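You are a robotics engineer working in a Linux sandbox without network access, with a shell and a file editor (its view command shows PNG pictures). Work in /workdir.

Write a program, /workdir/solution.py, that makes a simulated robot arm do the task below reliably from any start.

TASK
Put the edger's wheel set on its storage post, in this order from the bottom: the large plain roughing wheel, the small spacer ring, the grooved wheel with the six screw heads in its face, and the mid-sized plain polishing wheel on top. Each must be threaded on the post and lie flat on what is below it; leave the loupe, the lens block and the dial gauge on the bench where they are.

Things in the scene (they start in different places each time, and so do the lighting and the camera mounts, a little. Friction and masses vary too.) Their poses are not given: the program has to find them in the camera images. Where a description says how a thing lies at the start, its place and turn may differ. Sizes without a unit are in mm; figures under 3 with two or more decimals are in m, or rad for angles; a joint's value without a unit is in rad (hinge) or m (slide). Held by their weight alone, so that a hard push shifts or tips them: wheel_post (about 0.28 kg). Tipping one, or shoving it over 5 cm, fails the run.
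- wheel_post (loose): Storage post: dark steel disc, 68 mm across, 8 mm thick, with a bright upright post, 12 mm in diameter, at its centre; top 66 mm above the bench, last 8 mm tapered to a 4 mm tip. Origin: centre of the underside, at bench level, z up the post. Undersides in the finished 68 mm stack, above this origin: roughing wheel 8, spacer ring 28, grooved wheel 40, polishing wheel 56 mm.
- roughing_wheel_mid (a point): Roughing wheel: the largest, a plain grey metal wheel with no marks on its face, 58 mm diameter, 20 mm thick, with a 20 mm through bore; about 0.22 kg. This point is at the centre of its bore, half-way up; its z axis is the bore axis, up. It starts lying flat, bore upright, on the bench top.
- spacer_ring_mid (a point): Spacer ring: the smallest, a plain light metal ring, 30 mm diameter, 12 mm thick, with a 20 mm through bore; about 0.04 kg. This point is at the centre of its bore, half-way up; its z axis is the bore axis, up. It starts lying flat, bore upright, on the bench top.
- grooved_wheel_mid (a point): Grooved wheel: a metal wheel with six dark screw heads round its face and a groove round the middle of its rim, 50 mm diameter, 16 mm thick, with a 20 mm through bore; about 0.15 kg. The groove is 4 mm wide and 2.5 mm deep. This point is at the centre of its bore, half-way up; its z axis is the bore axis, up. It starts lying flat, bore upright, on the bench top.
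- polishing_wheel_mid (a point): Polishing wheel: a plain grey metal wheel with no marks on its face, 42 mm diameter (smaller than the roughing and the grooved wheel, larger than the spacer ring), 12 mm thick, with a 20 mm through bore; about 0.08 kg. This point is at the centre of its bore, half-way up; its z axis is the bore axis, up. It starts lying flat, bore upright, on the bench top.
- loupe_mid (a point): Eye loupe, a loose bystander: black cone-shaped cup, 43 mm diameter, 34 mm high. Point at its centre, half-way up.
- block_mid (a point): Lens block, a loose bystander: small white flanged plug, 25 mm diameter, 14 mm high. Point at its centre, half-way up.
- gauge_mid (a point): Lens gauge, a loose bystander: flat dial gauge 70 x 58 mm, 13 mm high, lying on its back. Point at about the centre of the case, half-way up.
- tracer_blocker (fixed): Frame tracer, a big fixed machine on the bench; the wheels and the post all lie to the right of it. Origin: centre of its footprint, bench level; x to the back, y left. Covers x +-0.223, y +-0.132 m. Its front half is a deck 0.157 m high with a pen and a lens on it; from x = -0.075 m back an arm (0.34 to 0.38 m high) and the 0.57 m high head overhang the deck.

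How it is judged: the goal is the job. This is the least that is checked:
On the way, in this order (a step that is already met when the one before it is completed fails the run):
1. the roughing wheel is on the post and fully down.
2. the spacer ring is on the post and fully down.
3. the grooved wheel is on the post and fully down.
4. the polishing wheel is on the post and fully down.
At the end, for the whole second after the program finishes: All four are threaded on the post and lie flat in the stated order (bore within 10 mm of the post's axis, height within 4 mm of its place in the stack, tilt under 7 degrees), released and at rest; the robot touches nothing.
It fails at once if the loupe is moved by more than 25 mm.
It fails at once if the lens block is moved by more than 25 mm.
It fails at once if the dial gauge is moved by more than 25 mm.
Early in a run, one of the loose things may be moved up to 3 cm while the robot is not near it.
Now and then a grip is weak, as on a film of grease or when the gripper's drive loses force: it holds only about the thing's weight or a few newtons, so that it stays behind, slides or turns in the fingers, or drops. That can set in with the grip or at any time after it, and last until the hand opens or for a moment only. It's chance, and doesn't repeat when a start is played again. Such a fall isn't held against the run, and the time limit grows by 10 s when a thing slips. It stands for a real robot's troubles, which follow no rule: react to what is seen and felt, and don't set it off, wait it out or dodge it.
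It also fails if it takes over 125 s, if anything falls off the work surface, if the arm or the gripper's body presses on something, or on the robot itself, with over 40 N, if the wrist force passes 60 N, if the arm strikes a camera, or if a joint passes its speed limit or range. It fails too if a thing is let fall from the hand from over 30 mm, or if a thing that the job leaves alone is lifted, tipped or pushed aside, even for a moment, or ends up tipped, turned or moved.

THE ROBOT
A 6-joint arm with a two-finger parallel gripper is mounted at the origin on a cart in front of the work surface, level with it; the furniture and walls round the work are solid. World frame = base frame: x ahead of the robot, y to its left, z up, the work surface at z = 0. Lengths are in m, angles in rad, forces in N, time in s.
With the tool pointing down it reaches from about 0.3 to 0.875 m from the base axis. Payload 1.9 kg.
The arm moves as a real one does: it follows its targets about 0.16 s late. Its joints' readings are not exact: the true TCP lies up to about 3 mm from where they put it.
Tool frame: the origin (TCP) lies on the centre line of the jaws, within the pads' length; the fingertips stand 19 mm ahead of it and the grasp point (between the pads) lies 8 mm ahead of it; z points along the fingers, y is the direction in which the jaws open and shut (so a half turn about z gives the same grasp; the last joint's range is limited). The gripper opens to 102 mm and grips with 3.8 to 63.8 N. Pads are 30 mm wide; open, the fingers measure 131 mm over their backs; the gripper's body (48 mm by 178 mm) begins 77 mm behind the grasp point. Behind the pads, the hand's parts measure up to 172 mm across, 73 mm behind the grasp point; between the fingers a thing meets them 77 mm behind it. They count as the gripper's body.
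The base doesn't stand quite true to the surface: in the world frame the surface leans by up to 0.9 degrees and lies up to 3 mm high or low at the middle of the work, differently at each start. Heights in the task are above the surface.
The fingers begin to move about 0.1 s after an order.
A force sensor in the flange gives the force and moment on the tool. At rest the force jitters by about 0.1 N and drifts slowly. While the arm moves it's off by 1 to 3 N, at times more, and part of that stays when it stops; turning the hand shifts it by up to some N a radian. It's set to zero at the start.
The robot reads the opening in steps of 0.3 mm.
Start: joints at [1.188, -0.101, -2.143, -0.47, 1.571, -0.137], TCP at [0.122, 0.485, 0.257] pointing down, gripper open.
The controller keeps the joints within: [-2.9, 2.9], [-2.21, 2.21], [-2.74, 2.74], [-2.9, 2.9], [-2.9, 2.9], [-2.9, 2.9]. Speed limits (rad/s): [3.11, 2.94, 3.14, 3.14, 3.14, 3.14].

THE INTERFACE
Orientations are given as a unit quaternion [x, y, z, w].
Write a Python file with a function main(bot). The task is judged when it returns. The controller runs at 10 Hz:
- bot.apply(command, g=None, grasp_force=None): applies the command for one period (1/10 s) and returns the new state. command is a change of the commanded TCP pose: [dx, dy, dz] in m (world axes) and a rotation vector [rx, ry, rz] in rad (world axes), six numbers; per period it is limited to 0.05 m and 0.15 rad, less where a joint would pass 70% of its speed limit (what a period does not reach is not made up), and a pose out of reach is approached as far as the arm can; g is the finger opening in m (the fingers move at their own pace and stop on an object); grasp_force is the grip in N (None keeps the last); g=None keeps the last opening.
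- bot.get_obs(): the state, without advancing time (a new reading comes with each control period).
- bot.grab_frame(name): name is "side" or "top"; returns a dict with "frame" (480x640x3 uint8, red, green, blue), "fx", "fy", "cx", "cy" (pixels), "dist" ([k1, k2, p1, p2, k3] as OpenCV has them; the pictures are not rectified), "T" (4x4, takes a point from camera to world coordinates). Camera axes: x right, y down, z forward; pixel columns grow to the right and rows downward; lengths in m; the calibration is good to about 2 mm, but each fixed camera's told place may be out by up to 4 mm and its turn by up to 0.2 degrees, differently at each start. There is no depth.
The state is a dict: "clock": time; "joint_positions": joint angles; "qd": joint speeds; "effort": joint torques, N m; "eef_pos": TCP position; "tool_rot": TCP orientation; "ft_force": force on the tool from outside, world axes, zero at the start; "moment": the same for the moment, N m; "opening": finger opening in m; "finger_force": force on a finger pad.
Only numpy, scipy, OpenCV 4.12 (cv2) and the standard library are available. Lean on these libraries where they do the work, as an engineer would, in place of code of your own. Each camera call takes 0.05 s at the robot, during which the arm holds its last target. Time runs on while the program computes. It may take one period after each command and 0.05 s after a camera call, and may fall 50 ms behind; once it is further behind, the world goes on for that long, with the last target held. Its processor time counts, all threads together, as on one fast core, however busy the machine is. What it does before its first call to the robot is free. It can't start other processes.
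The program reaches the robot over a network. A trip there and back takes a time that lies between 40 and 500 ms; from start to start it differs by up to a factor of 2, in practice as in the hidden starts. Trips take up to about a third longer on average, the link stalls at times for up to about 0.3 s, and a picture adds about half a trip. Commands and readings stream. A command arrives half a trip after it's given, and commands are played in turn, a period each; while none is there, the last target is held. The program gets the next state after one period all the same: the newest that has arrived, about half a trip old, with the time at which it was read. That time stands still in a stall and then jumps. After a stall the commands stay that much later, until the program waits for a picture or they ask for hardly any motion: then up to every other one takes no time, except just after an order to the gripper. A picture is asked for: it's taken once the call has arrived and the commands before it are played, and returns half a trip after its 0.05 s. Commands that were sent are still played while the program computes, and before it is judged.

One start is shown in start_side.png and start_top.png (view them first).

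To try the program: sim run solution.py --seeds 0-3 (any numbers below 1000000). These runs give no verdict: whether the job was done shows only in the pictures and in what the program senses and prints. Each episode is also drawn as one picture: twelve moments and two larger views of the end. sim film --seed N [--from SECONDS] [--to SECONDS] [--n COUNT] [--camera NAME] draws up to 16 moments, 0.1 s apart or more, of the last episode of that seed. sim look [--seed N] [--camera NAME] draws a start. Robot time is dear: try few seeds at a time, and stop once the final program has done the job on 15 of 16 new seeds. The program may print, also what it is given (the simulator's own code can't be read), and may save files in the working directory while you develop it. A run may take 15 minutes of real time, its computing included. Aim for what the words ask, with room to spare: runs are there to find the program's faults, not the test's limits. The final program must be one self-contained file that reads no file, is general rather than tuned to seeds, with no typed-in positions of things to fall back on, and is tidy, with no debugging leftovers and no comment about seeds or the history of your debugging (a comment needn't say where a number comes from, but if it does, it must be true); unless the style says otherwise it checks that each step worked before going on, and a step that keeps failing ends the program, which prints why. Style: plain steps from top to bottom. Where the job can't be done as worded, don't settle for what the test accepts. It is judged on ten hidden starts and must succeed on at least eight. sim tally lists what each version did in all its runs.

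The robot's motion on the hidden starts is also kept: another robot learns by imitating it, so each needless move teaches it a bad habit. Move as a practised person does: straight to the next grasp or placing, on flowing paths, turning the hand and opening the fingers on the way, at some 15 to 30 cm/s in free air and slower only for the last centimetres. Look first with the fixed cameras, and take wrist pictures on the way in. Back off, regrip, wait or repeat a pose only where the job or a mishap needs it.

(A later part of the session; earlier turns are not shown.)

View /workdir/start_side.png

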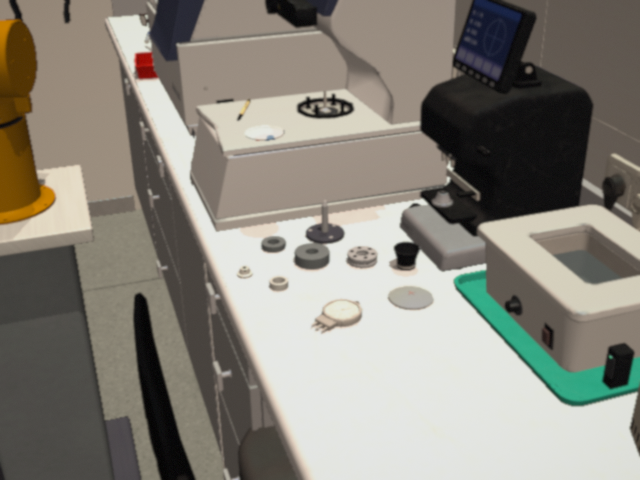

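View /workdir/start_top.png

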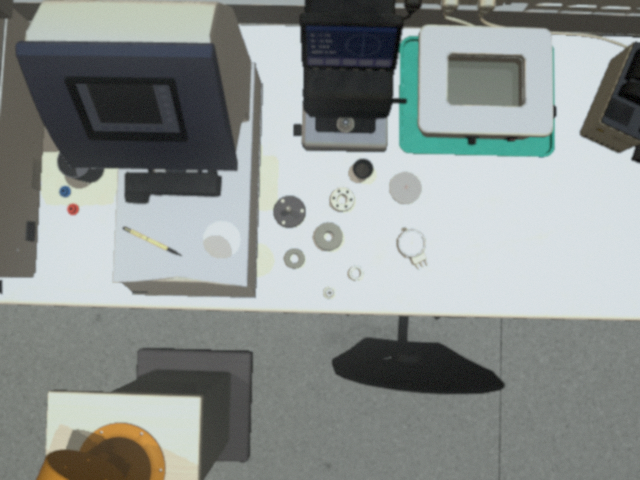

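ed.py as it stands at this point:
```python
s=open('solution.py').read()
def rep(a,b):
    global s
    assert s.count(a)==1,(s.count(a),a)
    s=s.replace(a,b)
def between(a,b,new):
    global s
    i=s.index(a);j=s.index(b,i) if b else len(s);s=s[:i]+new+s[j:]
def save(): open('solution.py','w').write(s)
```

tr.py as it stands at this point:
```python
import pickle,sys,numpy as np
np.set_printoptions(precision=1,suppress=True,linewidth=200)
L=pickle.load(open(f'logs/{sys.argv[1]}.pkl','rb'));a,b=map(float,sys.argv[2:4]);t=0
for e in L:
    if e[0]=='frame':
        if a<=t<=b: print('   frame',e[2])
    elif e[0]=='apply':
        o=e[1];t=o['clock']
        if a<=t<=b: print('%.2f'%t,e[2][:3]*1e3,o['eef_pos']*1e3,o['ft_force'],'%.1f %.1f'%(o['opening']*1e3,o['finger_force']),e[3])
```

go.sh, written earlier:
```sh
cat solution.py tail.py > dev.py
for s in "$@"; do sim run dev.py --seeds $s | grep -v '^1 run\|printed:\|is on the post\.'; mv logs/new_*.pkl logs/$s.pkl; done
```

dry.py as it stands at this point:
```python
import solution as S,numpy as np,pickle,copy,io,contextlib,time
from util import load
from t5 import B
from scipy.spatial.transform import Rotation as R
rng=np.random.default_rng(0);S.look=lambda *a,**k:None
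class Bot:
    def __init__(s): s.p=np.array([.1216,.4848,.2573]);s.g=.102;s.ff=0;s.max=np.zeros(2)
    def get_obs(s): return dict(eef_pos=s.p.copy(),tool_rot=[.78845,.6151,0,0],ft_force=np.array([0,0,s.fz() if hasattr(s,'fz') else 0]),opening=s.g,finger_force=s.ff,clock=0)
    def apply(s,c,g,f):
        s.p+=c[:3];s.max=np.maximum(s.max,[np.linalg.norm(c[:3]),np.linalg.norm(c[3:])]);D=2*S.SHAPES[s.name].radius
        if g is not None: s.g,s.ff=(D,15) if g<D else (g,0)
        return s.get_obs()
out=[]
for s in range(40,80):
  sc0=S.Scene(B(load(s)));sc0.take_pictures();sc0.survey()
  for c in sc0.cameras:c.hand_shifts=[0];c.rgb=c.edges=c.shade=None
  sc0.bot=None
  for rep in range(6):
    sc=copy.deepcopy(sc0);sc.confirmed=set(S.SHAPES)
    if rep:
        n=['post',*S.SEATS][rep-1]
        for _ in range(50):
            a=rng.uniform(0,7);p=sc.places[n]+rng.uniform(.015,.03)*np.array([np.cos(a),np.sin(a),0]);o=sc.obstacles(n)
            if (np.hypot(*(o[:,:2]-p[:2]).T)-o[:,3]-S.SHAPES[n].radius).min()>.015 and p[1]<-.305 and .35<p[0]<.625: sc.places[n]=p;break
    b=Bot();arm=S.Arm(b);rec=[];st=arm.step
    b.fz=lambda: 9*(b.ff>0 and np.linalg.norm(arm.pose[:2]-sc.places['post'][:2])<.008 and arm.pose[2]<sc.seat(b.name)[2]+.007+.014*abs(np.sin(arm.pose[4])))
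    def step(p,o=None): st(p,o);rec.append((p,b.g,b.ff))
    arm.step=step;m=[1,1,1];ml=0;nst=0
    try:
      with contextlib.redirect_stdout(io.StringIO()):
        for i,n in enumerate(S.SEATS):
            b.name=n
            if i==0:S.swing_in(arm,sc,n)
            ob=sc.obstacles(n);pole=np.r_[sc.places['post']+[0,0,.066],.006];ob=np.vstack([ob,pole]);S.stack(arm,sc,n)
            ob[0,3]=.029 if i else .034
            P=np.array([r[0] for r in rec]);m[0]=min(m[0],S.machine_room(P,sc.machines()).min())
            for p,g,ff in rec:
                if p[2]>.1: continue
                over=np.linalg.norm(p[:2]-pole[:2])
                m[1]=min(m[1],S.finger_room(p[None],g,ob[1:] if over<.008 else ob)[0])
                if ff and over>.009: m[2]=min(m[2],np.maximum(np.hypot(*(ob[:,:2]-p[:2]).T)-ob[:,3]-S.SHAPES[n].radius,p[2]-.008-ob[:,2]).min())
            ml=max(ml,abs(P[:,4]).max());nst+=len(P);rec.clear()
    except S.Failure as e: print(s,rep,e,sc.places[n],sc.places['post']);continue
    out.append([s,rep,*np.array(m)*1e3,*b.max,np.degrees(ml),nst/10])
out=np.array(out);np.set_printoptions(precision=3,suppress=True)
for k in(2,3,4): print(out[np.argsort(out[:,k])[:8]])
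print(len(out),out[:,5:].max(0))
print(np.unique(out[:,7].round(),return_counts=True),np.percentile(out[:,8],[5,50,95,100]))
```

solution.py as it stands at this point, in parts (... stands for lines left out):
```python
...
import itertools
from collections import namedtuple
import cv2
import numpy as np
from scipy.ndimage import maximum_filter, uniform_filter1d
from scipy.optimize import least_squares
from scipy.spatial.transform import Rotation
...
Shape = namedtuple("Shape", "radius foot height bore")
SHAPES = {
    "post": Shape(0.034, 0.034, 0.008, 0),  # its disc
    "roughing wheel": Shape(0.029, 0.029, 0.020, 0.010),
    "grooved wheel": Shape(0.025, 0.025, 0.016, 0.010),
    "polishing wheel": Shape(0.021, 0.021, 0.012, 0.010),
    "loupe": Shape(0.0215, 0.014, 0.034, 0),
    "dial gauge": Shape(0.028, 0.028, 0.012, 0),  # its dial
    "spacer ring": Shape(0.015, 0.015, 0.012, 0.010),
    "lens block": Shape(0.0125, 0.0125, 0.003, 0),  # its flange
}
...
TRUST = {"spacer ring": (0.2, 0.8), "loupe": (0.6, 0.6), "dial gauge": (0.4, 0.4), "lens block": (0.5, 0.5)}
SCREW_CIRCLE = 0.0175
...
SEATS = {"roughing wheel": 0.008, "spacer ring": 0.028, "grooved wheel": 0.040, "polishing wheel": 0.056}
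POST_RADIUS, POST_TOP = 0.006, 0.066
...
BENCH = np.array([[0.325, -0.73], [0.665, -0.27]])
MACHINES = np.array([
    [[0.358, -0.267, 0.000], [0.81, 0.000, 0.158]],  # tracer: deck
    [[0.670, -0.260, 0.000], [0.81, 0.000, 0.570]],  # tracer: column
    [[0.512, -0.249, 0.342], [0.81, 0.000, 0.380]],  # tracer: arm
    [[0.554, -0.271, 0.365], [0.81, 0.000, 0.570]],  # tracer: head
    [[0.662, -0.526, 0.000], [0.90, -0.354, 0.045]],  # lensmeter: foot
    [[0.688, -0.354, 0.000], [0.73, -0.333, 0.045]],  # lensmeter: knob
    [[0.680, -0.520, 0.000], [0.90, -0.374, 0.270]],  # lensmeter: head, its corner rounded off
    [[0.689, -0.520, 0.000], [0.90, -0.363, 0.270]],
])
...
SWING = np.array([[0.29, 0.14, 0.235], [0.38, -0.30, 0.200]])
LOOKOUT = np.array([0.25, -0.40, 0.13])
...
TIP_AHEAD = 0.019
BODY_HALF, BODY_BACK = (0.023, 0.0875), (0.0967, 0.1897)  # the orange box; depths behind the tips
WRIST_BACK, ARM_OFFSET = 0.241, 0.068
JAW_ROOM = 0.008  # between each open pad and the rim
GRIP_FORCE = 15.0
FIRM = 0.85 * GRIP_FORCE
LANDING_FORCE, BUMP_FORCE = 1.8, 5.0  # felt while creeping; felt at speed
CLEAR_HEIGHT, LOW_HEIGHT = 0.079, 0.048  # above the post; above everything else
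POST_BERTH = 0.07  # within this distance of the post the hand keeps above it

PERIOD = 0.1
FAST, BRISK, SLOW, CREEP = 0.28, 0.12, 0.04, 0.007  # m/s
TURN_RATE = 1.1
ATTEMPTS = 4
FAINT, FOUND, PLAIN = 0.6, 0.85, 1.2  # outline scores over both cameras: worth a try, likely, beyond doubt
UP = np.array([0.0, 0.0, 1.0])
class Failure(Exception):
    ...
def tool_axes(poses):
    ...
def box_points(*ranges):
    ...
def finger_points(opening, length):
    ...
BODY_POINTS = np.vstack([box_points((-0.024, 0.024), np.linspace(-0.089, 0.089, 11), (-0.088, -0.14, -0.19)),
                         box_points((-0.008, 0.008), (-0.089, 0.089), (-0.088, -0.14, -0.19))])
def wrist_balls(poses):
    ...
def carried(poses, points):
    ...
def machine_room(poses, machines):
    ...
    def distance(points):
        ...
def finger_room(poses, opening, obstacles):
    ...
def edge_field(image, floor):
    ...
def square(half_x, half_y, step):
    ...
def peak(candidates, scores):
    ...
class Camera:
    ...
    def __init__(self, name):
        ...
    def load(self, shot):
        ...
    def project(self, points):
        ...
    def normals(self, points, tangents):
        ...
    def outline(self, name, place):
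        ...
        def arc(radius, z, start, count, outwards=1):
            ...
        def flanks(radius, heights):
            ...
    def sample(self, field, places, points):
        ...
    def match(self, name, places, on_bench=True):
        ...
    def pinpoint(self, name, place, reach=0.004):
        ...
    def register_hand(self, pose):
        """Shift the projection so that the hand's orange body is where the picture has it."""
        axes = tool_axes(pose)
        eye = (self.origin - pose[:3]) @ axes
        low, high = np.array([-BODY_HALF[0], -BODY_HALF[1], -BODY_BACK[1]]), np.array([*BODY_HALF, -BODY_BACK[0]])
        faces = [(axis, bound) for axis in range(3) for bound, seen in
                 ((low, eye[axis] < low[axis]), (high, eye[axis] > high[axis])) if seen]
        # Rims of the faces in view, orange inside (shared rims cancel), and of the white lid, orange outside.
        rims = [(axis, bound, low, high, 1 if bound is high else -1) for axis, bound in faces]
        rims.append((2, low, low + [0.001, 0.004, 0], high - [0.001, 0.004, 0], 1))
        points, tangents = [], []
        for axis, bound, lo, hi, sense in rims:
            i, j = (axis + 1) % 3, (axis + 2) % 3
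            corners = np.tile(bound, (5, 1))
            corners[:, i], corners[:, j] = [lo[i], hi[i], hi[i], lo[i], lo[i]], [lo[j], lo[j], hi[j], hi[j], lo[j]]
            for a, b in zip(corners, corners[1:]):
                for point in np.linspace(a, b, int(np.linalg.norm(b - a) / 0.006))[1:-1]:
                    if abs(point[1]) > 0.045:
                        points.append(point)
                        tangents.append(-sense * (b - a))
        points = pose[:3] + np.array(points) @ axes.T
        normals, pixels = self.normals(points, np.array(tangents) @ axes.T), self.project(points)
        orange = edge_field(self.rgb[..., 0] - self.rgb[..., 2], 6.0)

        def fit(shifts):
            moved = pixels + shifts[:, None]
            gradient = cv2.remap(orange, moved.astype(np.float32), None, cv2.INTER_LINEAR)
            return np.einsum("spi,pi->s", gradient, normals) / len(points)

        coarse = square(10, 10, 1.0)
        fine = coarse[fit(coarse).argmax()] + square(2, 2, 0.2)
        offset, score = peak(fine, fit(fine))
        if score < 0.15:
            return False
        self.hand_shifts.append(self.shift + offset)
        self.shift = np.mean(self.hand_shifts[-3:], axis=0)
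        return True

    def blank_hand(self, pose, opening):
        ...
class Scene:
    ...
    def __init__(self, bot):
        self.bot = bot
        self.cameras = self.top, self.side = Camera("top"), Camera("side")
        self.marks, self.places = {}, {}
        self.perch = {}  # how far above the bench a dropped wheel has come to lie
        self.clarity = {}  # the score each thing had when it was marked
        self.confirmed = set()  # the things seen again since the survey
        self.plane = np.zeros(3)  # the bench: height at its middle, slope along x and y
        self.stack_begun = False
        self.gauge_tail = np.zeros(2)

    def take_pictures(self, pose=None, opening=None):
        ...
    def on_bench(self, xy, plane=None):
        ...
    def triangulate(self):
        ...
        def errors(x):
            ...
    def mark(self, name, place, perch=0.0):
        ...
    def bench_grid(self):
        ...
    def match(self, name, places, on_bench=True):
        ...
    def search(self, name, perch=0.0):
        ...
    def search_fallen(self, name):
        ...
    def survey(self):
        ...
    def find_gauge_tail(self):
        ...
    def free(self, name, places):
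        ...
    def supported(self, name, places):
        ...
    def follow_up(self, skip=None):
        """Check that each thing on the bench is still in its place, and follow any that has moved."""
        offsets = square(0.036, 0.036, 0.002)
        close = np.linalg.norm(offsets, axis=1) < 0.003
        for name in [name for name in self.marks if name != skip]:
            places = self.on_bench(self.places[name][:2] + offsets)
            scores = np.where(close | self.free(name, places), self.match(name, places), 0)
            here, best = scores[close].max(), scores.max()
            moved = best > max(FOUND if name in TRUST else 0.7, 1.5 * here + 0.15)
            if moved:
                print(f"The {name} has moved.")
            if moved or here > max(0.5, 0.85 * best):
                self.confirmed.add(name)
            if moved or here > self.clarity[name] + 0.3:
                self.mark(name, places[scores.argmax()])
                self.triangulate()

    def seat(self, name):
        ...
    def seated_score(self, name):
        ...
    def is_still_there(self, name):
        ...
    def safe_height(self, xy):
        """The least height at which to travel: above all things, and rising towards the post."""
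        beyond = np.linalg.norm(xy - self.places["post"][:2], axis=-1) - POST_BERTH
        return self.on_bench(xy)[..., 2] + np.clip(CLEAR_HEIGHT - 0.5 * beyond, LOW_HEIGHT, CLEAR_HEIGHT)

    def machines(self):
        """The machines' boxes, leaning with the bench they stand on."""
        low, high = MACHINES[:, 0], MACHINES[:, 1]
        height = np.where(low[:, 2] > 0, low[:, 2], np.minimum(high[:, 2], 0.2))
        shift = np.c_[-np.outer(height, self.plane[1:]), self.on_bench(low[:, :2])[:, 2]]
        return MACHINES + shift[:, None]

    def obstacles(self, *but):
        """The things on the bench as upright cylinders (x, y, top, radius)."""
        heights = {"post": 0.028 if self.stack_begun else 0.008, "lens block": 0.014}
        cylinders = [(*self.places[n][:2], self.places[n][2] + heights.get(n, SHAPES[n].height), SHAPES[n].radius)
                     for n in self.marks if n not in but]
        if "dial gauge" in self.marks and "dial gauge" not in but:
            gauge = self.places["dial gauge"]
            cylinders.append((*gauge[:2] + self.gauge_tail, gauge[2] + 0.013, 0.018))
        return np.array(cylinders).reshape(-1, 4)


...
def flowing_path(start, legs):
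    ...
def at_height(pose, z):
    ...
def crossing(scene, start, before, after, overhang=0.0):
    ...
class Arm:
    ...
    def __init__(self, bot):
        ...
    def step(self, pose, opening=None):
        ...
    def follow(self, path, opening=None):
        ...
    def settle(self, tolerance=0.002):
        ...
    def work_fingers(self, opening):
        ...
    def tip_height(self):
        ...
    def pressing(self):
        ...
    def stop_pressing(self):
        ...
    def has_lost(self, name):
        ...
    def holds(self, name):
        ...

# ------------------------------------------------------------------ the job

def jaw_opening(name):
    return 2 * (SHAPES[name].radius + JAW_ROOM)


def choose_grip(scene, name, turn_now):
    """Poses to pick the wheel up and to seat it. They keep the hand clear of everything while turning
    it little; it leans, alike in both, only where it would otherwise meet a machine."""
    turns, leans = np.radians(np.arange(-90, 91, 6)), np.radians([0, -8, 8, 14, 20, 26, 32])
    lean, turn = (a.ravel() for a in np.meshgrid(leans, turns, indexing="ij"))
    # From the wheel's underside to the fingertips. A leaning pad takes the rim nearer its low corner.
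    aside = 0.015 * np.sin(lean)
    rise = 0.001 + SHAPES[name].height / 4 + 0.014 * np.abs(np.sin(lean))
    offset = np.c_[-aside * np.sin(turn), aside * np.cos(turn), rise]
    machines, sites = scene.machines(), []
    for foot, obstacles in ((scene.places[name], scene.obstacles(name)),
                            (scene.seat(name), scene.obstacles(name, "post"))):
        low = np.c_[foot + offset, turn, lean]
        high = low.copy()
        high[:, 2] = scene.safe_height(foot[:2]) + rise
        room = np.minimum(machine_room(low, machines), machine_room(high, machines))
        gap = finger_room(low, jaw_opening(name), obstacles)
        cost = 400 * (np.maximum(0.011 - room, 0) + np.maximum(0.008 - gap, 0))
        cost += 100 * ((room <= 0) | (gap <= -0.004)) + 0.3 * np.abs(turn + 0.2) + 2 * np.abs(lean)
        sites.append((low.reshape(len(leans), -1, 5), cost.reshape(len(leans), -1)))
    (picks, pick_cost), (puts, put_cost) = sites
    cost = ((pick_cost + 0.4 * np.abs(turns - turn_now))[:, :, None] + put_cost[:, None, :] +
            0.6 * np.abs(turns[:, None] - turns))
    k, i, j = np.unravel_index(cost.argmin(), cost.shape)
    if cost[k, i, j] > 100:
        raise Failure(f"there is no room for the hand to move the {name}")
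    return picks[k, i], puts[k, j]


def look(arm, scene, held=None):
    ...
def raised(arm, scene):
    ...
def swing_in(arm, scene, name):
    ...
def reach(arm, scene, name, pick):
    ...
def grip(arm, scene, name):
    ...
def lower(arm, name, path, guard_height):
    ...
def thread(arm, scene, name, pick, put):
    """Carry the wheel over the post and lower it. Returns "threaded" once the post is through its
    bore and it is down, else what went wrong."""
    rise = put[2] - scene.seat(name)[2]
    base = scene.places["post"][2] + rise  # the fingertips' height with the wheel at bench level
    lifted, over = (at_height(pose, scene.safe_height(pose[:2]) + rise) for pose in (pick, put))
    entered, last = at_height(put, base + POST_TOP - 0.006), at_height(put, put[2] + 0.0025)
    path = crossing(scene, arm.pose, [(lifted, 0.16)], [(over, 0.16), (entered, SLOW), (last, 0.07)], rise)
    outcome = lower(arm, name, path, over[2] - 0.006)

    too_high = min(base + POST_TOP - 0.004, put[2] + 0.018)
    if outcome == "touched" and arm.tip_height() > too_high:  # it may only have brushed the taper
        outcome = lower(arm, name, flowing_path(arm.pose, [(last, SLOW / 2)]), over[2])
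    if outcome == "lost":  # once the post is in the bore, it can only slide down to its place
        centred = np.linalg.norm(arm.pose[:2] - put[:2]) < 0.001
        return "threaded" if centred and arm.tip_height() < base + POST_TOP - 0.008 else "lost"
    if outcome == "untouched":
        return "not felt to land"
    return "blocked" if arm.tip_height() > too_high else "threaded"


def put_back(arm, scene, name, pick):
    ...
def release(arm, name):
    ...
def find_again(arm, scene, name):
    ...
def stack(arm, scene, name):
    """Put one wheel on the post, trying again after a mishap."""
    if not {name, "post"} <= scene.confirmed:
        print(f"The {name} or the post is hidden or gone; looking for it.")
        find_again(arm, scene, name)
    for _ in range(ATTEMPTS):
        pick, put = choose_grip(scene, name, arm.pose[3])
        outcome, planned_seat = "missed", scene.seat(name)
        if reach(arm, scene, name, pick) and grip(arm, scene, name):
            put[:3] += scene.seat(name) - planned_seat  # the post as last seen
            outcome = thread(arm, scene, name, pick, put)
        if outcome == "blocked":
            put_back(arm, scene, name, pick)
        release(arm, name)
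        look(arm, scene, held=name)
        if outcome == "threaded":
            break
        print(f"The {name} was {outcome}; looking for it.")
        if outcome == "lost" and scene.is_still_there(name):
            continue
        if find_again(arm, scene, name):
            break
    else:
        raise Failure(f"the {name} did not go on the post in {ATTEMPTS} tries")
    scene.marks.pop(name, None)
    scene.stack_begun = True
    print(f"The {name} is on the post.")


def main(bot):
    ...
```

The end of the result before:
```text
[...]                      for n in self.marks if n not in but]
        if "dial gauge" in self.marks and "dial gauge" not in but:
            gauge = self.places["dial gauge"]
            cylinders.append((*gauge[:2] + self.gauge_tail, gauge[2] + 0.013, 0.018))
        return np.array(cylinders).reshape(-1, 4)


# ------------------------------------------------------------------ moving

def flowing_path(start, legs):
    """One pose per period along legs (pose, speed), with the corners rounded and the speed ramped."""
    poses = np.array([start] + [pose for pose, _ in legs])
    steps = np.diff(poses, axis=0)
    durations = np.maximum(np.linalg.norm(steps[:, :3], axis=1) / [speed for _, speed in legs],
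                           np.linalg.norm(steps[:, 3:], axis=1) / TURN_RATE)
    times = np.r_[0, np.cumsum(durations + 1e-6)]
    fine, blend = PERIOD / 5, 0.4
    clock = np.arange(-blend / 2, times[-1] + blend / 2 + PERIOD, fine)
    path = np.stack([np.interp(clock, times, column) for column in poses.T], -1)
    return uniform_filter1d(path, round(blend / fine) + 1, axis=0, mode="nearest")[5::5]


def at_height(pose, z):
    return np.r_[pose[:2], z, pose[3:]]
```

```bash
cd /workdir; python3 - <<'E'
from ed import *
rep('''        if score < 0.15:
            return False
        self.hand_shifts.append(self.shift + offset)
        self.shift = np.mean(self.hand_shifts[-3:], axis=0)
        return True
''','''        if score > 0.15:
            self.hand_shifts.append(self.shift + offset)
            self.shift = np.mean(self.hand_shifts[-3:], axis=0)
''')
rep('''            moved = best > max(FOUND if name in TRUST else 0.7, 1.5 * here + 0.15)
''','''            enough = FOUND if name in TRUST else 0.7
            if name == "post" and name in self.confirmed:  # the hand and the stack may disguise it
                enough = PLAIN
            moved = best > max(enough, 1.5 * here + 0.15)
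''')
rep("def obstacles(self, *but):\n        \"\"\"The things on the bench as","def obstacles(self, *but):\n        \"\"\"The things on the bench, but for those named, as")
save()
E
sim run solution.py --seeds 1000-1007 | grep -v "is on the post\.\|printed:"
```

```text
seed 1000: ran (15.77 s, 0.61 s of it while the program computed)
  peaks (forces smoothed over 0.04 s; joint_speed as a share of its limit): {'wrist_N': 8.26, 'joint_speed': 0.3}
    The post has moved.
    Stopped: there is no clear way past the machines.
seed 1001: ran (30.45 s, 0.53 s of it while the program computed)
  peaks (forces smoothed over 0.04 s; joint_speed as a share of its limit): {'wrist_N': 12.36, 'joint_speed': 0.31}
    The polishing wheel has moved.
    All four wheels are stacked.
seed 1002: ran (30.26 s, 0.47 s of it while the program computed)
  peaks (forces smoothed over 0.04 s; joint_speed as a share of its limit): {'wrist_N': 13.86, 'joint_speed': 0.3}
    The spacer ring has moved.
    All four wheels are stacked.
seed 1003: ran (30.52 s, 0.65 s of it while the program computed)
  peaks (forces smoothed over 0.04 s; joint_speed as a share of its limit): {'wrist_N': 11.89, 'joint_speed': 0.42}
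    The grooved wheel has moved.
    All four wheels are stacked.
seed 1004: ran (30.98 s, 0.47 s of it while the program computed)
  peaks (forces smoothed over 0.04 s; joint_speed as a share of its limit): {'wrist_N': 10.95, 'joint_speed': 0.33}
    The roughing wheel has moved.
    All four wheels are stacked.
seed 1005: ran (31.65 s, 0.7 s of it while the program computed)
  peaks (forces smoothed over 0.04 s; joint_speed as a share of its limit): {'wrist_N': 9.56, 'joint_speed': 0.36}
    The grooved wheel has moved.
    All four wheels are stacked.
seed 1006: ran (30.43 s, 0.35 s of it while the program computed)
  peaks (forces smoothed over 0.04 s; joint_speed as a share of its limit): {'wrist_N': 10.56, 'joint_speed': 0.3}
    The spacer ring has moved.
    All four wheels are stacked.
seed 1007: ran (33.61 s, 0.16 s of it while the program computed)
  peaks (forces smoothed over 0.04 s; joint_speed as a share of its limit): {'wrist_N': 11.8, 'joint_speed': 0.31}
    The grooved wheel has moved.
    The spacer ring was not felt to land; looking for it.
    All four wheels are stacked.
seed 1000 drawn, picture: /workdir/pics/film_105_1000.png
seed 1001 drawn, picture: /workdir/pics/film_105_1001.png
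seed 1002 drawn, picture: /workdir/pics/film_105_1002.png
seed 1003 drawn, picture: /workdir/pics/film_105_1003.png
seed 1004 drawn, picture: /workdir/pics/film_105_1004.png
seed 1005 drawn, picture: /workdir/pics/film_105_1005.png
seed 1006 drawn, picture: /workdir/pics/film_105_1006.png
seed 1007 drawn, picture: /workdir/pics/film_105_1007.png
8 run
```

```bash
cd /workdir; cp tail.py tail0.py; cat >> tail.py <<'E'
_cr=crossing
def crossing(sc,st,b,a,h=0.):
    try: return _cr(sc,st,b,a,h)
    except Failure:
        E=np.array([st]+[x for x,_ in b+a]);np.set_printoptions(suppress=True);print(np.c_[E[:,:3]*1e3,np.degrees(E[:,3:]),machine_room(E,sc.machines())*1e3].round(),len(b),sc.places,sc.plane);raise
E
bash go.sh 1000 1007; python3 tr.py 1007 14.5 18
```

View /workdir/pics/film_105_1000.png

```text
seed 1000: ran (15.47 s, 0.14 s of it while the program computed)
  peaks (forces smoothed over 0.04 s; joint_speed as a share of its limit): {'wrist_N': 8.28, 'joint_speed': 0.3}
    The post has moved.
       touched t=10.9 dz=0.7 xy=[ 0.546 -0.396] turn=-0 lean=0 room=45
    [[ 628. -327.   -1.    0.    0.    9.]
     [ 628. -327.   61.    0.    0.    2.]
     [ 546. -397.   79.    0.    0.   43.]
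     [ 546. -397.   60.    0.    0.   43.]
     [ 546. -397.   30.    0.    0.   43.]] 1 {'post': array([ 0.54606836, -0.39692707, -0.00449332]), 'roughing wheel': array([ 0.50920838, -0.49496161, -0.00465656]), 'grooved wheel': array([ 0.45898168, -0.39017028, -0.00525372]), 'polishing wheel': array([ 0.38402939, -0.40042213, -0.00589113]), 'loupe': array([ 0.59564657, -0.4428657 , -0.00401581]), 'dial gauge': array([ 0.42267709, -0.54638989, -0.00540213]), 'spacer ring': array([ 0.62729383, -0.32863347, -0.00386318]), 'lens block': array([ 0.41307944, -0.45822877, -0.0055786 ])} [-0.00482577  0.00864924 -0.00106002]
    Stopped: there is no clear way past the machines.
seed 1000 drawn, picture: /workdir/pics/film_106_1000.png
seed 1007: ran (30.85 s, 0.16 s of it while the program computed)
  peaks (forces smoothed over 0.04 s; joint_speed as a share of its limit): {'wrist_N': 10.68, 'joint_speed': 0.31}
    The grooved wheel has moved.
       touched t=10.9 dz=-1.0 xy=[ 0.537 -0.34 ] turn=-24 lean=0 room=15
       touched t=16.8 dz=0.6 xy=[ 0.537 -0.341] turn=-12 lean=0 room=12
       touched t=22.2 dz=3.7 xy=[ 0.537 -0.341] turn=-12 lean=0 room=29
       touched t=28.0 dz=-0.6 xy=[ 0.537 -0.341] turn=-12 lean=0 room=29
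    All four wheels are stacked.
seed 1007 drawn, picture: /workdir/pics/film_107_1007.png
14.58 [13.4 -2.9  9.9] [ 447.6 -322.2   61.5] [ 4.3  3.7 -1.3] 29.2 15.0 None
14.68 [17.1 -3.7  6.1] [ 452.9 -324.2   75.3] [4.5 2.8 0.4] 29.2 15.0 None
14.78 [19.6 -4.2  2.4] [ 465.1 -327.3   88.6] [ 4.3  2.5 -0.7] 29.2 15.0 None
14.88 [14.8 -3.2 -0.6] [ 480.6 -330.8   96.8] [4.3 3.9 0.6] 29.2 15.0 None
14.94 [ 8.9 -1.9 -1.7] [ 491.1 -333.    99.9] [3.2 3.  0.6] 29.2 15.0 None
15.08 [ 5.1 -1.1 -2.7] [ 514.2 -337.5  101.1] [ 5.2  3.5 -0.2] 29.2 15.0 None
15.18 [ 1.4 -0.3 -3.6] [ 525.  -339.4   99. ] [ 4.1  2.4 -0.7] 29.2 15.0 None
15.28 [ 0.   0.  -4.1] [ 531.7 -340.6   96.4] [4.8 2.2 0.3] 29.2 15.0 None
15.38 [ 0.   0.  -4.8] [ 534.5 -340.7   92.2] [4.5 2.2 0.1] 29.2 15.0 None
15.48 [ 0.   0.  -5.5] [ 535.5 -340.8   88.1] [4.3 2.7 1.2] 29.2 15.0 None
15.58 [ 0.   0.  -6.2] [ 536.  -340.9   83.8] [4.  2.9 0.9] 29.2 15.0 None
15.68 [ 0.   0.  -6.8] [ 536.3 -341.    78.6] [4.5 2.1 0.3] 29.2 15.0 None
15.78 [ 0.   0.  -5.6] [ 536.5 -341.    73.1] [4.5 3.  0.4] 29.2 15.0 None
15.88 [ 0.   0.  -3.9] [ 536.5 -340.9   66.5] [4.4 2.3 0.5] 29.2 15.0 None
15.98 [ 0.   0.  -2.2] [ 536.3 -340.6   59.7] [4.5 3.2 1. ] 29.2 15.0 None
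16.08 [ 0.   0.  -0.6] [ 536.2 -340.5   55.1] [4.1 3.2 0.2] 29.2 15.0 None
16.18 [ 0.   0.  -0.7] [ 536.4 -340.6   52.5] [ 4.9  2.5 -0.4] 29.2 15.0 None
16.28 [ 0.   0.  -0.7] [ 536.6 -340.8   51.6] [5.2 2.9 0.3] 29.2 15.0 None
16.38 [ 0.   0.  -0.7] [ 536.8 -340.9   51.3] [4.8 2.6 0. ] 29.2 15.0 None
16.48 [ 0.   0.  -0.7] [ 536.8 -340.9   50.5] [4.6 2.5 0.7] 29.2 15.0 None
16.58 [ 0.   0.  -0.7] [ 536.7 -340.9   49.6] [5.  2.5 0.1] 29.2 15.0 None
16.68 [ 0.   0.  -0.7] [ 537.  -341.1   49.2] [4.2 2.9 3.6] 29.2 15.0 None
16.78 [0.  0.  2.9] [ 537.4 -341.4   49.1] [3.1 3.6 7.8] 29.2 15.0 None
16.88 [0. 0. 0.] [ 537.7 -341.6   49.1] [3.  3.9 8.5] 29.2 15.0 0.046
16.98 [0. 0. 0.] [ 537.4 -341.4   49.2] [ 5.1  3.  -0. ] 30.3 0.0 None
   frame top
   frame side
17.48 [ 0.  -0.   2.9] [ 536.7 -340.8   49.8] [ 4.5  3.1 -0.1] 46.0 0.0 None
17.58 [0.  0.  7.6] [ 536.5 -340.7   49.9] [ 4.6  2.7 -0.4] 46.0 0.0 None
17.68 [-1.2 -0.5 11.1] [ 536.2 -340.5   51.5] [ 5.   2.5 -0.6] 46.0 0.0 None
17.78 [-7.  -2.7 11. ] [ 536.2 -340.5   57.8] [ 4.7  2.9 -0.6] 46.0 0.0 0.066
17.88 [-13.2  -5.1   9. ] [ 535.6 -340.5   67.6] [ 5.3  3.3 -0.3] 47.2 0.0 0.066
17.88 [-19.   -7.4   2.4] [ 535.6 -340.5   67.6] [ 5.3  3.3 -0.3] 47.2 0.0 0.066
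```

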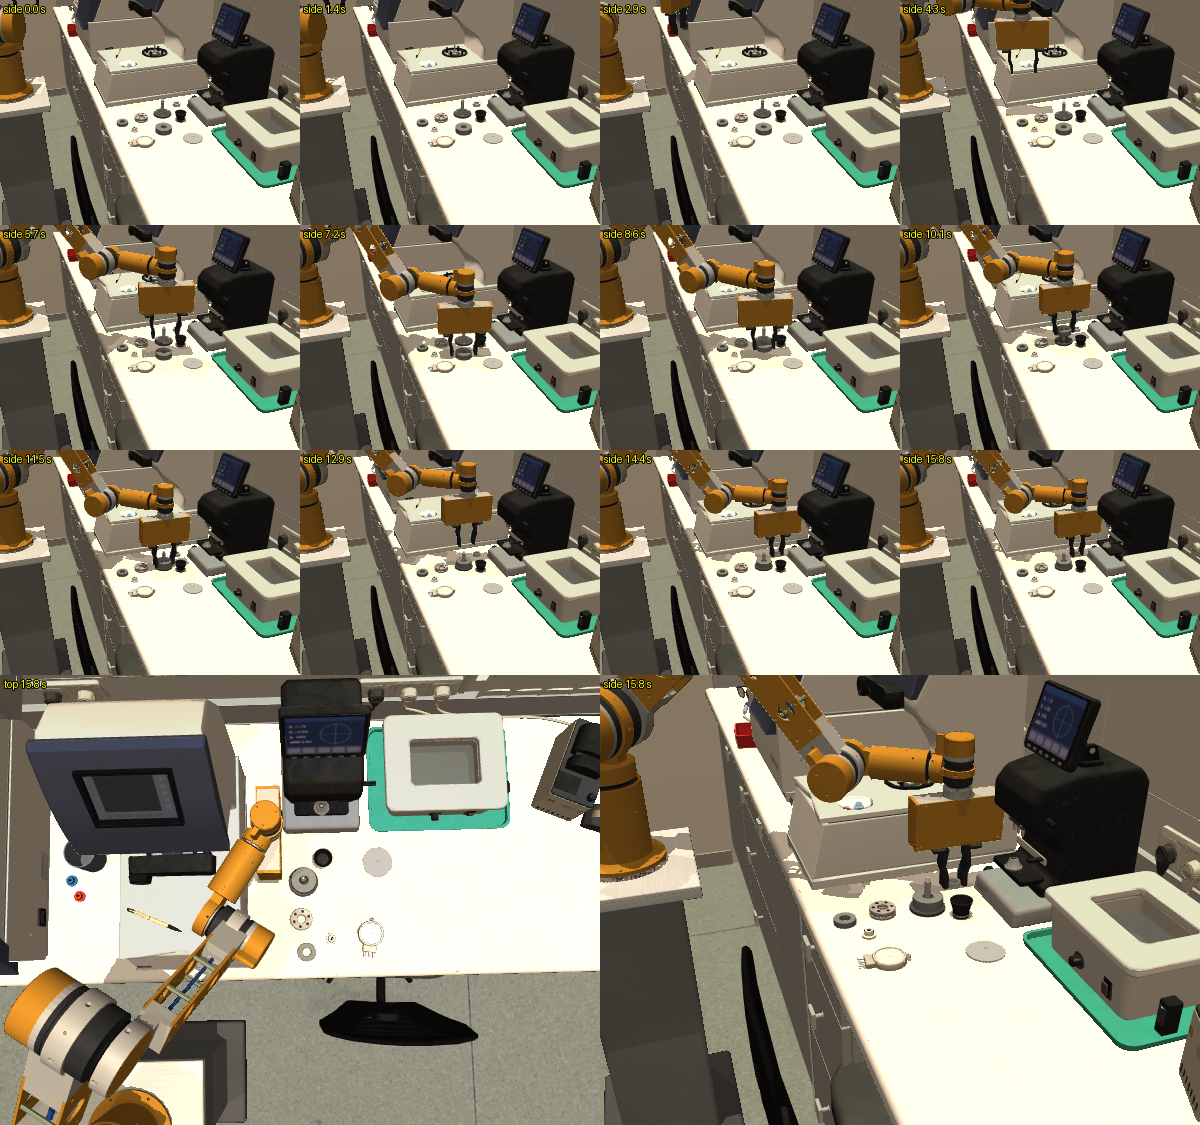

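```bash
cd /workdir; cp tail0.py tail.py; python3 - <<'E'
from ed import *
rep("POST_BERTH = 0.07  # within this distance of the post the hand keeps above it","POST_BERTH = 0.041  # with a wheel's rim this near the post's axis, the hand keeps above the post")
rep("        self.stack_begun = False\n","        self.stack_begun = False\n        self.wheel = next(iter(SEATS))  # the one being worked on\n")
rep("axis=-1) - POST_BERTH\n","axis=-1) - SHAPES[self.wheel].radius - POST_BERTH\n")
rep("CLEAR_HEIGHT - 0.5 * beyond","CLEAR_HEIGHT - 0.8 * beyond")
rep('''    if not {name, "post"} <=''','''    scene.wheel = name
    if not {name, "post"} <=''')
between("def crossing","class Arm",'''def best_route(scene, start, before, after, overhang=0.0):
    """A path through the legs `before` and `after`, and the room it leaves to the machines. Between them it
    keeps a safe height, also for what hangs below the fingertips, and runs straight if it can. Otherwise
    it backs away from the machines and turns the hand only once it is in the open."""
    a, b = before[-1][0], after[0][0]
    routes = [[a, b]]
    for size, slant in itertools.product((0.02, 0.04, 0.06), (0.8, 0.0)):
        bow = np.array([-size, -size * slant, 0, 0, 0])
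        routes += [[a, (a + b) / 2 + bow, b], [a, a + bow, b], [a, b + bow, b], [a, a + bow, b + bow, b]]
    routes.sort(key=lambda route: np.linalg.norm(np.diff(route, axis=0)[:, :3], axis=1).sum())
    machines = scene.machines()
    ends = np.array([start] + [pose for pose, _ in before + after])
    wanted = min(0.008, machine_room(ends, machines).min() - 0.001)
    options = []
    for route in routes:
        via = np.vstack([np.linspace(p, q, 10)[1:] for p, q in zip(route, route[1:])])[:-1]
        via[:, 2] = np.maximum(via[:, 2], scene.safe_height(via[:, :2]) + overhang)
        speeds = np.where(np.linalg.norm(via[:, :2] - b[:2], axis=1) < 0.04, after[0][1], FAST)
        path = flowing_path(start, before + list(zip(via, speeds if len(route) == 2 else speeds * 0.7)) + after)
        options.append((path, machine_room(path, machines).min()))
        if options[-1][1] > max(wanted, 0):
            break
    return max(options, key=lambda option: option[1])


def crossing(*request):
    """The best route's path, provided that it is clear."""
    path, room = best_route(*request)
    if room <= 0:
        raise Failure("there is no clear way past the machines")
    return path


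''')
between("    k, i, j = np.unravel_index","def look(",'''    # The best pair for each lean, in order, until one can also be carried across with room to spare.
    options = []
    for k in np.argsort(cost.min(axis=(1, 2))):
        i, j = np.unravel_index(cost[k].argmin(), cost[k].shape)
        if cost[k, i, j] < 100:
            _, room = best_route(scene, picks[k, i], *carry_legs(scene, name, picks[k, i], puts[k, j]))
            options.append((room, picks[k, i], puts[k, j]))
            if room > 0.006:
                break
    room, pick, put = max(options, key=lambda option: option[0], default=(0, None, None))
    if room <= 0:
        raise Failure(f"there is no room for the hand to move the {name}")
    return pick, put


''')
rep("def choose_grip",'''def carry_legs(scene, name, pick, put):
    """The legs up from the bench, the legs down the post to just above the seat, and the wheel's overhang."""
    rise = put[2] - scene.seat(name)[2]
    lifted, over = (at_height(pose, scene.safe_height(pose[:2]) + rise) for pose in (pick, put))
    entered = at_height(put, scene.places["post"][2] + POST_TOP - 0.006 + rise)
    return [(lifted, 0.16)], [(over, 0.16), (entered, SLOW), (at_height(put, put[2] + 0.0025), 0.07)], rise


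def choose_grip''')
between('''    rise = put[2] - scene.seat(name)[2]
    base =''','    if outcome == "touched" and arm.tip_height() > too_high','''    up, down, rise = carry_legs(scene, name, pick, put)
    at_tip = scene.places["post"][2] + POST_TOP + rise  # the fingertips' height as the wheel meets the post
    outcome = lower(arm, name, crossing(scene, arm.pose, up, down, rise), at_tip + 0.007)

    too_high = min(at_tip - 0.004, put[2] + 0.018)
''')
rep("flowing_path(arm.pose, [(last, SLOW / 2)]), over[2])","flowing_path(arm.pose, [(down[-1][0], SLOW / 2)]), at_tip + 0.007)")
rep("arm.tip_height() < base + POST_TOP - 0.008","arm.tip_height() < at_tip - 0.008")
save()
t=open('dry.py').read()
t=t.replace("    b=Bot();","""    if CORNER:
        for _ in range(500):
            n=rng.choice(['post',*S.SEATS],p=[.2]*5);r=S.SHAPES[n].radius;P=dict(sc.places)
            P[n]=sc.on_bench(np.array([rng.uniform(.57,.645-r),rng.uniform(-.36,-.295-r)]))
            if n!='post':P['post']=sc.on_bench(np.array([rng.uniform(.45,.59),rng.uniform(-.45,-.33)]))
            if all(np.linalg.norm(P[a]-P[c])>S.SHAPES[a].radius+S.SHAPES[c].radius+.024 for a in (n,'post') for c in P if a!=c): sc.places=P;break
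    b=Bot();""").replace("out=[]","import sys;CORNER=len(sys.argv)>1;out=[]").replace("ob[0,3]=.029 if i else .034","ob[0,3]=.029 if i else .034")
open('dry.py','w').write(t)
E
python3 dry.py > d1.txt & python3 dry.py c > d2.txt; wait; cat d1.txt d2.txt
```

```text
[[62.     5.     6.399  4.665  7.179  0.028  0.11   0.    22.2  ]
 [62.     0.     6.399  4.665  7.179  0.028  0.11   0.    22.3  ]
 [62.     3.     6.399  4.911  7.314  0.028  0.11   0.    22.4  ]
 [62.     2.     6.399  4.665  7.179  0.028  0.11   0.    22.3  ]
 [49.     5.     8.08   8.048  8.366  0.028  0.11  20.    23.3  ]
 [73.     4.     8.089  5.536  7.146  0.028  0.11   0.    23.7  ]
 [70.     5.     8.146  9.208 13.606  0.029  0.11  26.    23.8  ]
 [70.     0.     8.146  9.208 13.751  0.029  0.11  26.    23.9  ]]
[[62.     0.     6.399  4.665  7.179  0.028  0.11   0.    22.3  ]
 [62.     5.     6.399  4.665  7.179  0.028  0.11   0.    22.2  ]
 [62.     2.     6.399  4.665  7.179  0.028  0.11   0.    22.3  ]
 [65.     1.    11.054  4.7    7.058  0.028  0.11   0.    22.2  ]
 [62.     3.     6.399  4.911  7.314  0.028  0.11   0.    22.4  ]
 [52.     2.     8.976  5.077  7.125  0.028  0.11  14.    22.6  ]
 [52.     5.    11.998  5.219  7.344  0.028  0.11  20.    22.9  ]
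 [61.     1.    17.317  5.355  7.685  0.028  0.11   0.    22.7  ]]
[[69.     1.     8.628  6.126  6.651  0.028  0.11   0.    22.6  ]
 [42.     1.    25.279  8.189  6.856  0.028  0.109  0.    22.1  ]
 [79.     1.    26.1    7.647  6.958  0.028  0.11   0.    22.4  ]
 [42.     5.    19.674  6.525  6.989  0.028  0.11   0.    22.2  ]
 [60.     0.    10.709  8.158  7.     0.028  0.11   0.    22.4  ]
 [60.     2.    10.709  8.158  7.     0.028  0.11   0.    22.6  ]
 [60.     5.    10.709  8.616  7.     0.028  0.11   0.    22.3  ]
 [60.     4.    14.701  9.     7.     0.028  0.11   0.    23.4  ]]
240 [ 0.029  0.11  26.    24.6  ]
(array([ 0.,  8., 14., 20., 26.]), array([206,  15,  11,   2,   6])) [22.    22.6   23.805 24.6  ]
[[59.     5.     0.631  9.602  8.552  0.028  0.11  32.    22.8  ]
 [59.     0.     1.224  9.741  7.795  0.028  0.11  32.    22.5  ]
 [62.     2.     4.755  8.168  8.215  0.028  0.11   0.    23.7  ]
 [42.     1.     4.768  9.188 12.961  0.029  0.11  32.    22.7  ]
 [78.     1.     4.796  9.741 14.33   0.029  0.11  32.    24.2  ]
 [76.     3.     5.073  8.989 13.887  0.029  0.11  32.    23.2  ]
 [54.     3.     5.234  6.484 11.955  0.028  0.11  20.    23.1  ]
 [55.     2.     5.503  6.326  7.578  0.028  0.11   8.    22.3  ]]
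[[71.     1.    15.039  1.933  7.878  0.028  0.11   0.    22.3  ]
 [62.     3.     6.399  4.665  7.314  0.028  0.11   0.    22.4  ]
 [55.     0.    12.05   5.418  7.525  0.028  0.11   8.    22.4  ]
 [65.     1.    22.842  5.906  7.479  0.028  0.11   0.    21.9  ]
 [56.     3.     8.965  5.91   7.135  0.028  0.106  0.    22.2  ]
 [65.     0.    18.881  5.918  7.127  0.028  0.11   0.    22.   ]
 [61.     1.    17.317  5.921  8.112  0.028  0.11   0.    23.4  ]
 [75.     2.    15.064  5.932  9.236  0.028  0.11   8.    22.9  ]]
[[63.     4.     9.558  9.     6.975  0.028  0.11   0.    23.2  ]
 [78.     0.    10.848  7.105  6.994  0.028  0.109  0.    22.4  ]
 [78.     5.    17.012  7.436  7.003  0.028  0.11   0.    22.2  ]
 [77.     5.     8.406  8.426  7.005  0.028  0.11   0.    23.1  ]
 [57.     5.    10.837  6.409  7.007  0.028  0.11   8.    22.4  ]
 [71.     2.     8.381  7.439  7.013  0.028  0.11   8.    21.9  ]
 [63.     0.    12.989  8.43   7.043  0.028  0.11   0.    22.5  ]
 [77.     4.    24.667  7.518  7.044  0.028  0.11   0.    22.3  ]]
240 [ 0.029  0.11  32.    24.6  ]
(array([ 0.,  8., 14., 20., 26., 32.]), array([165,  29,  11,  10,  11,  14])) [21.9 22.7 24.  24.6]
```

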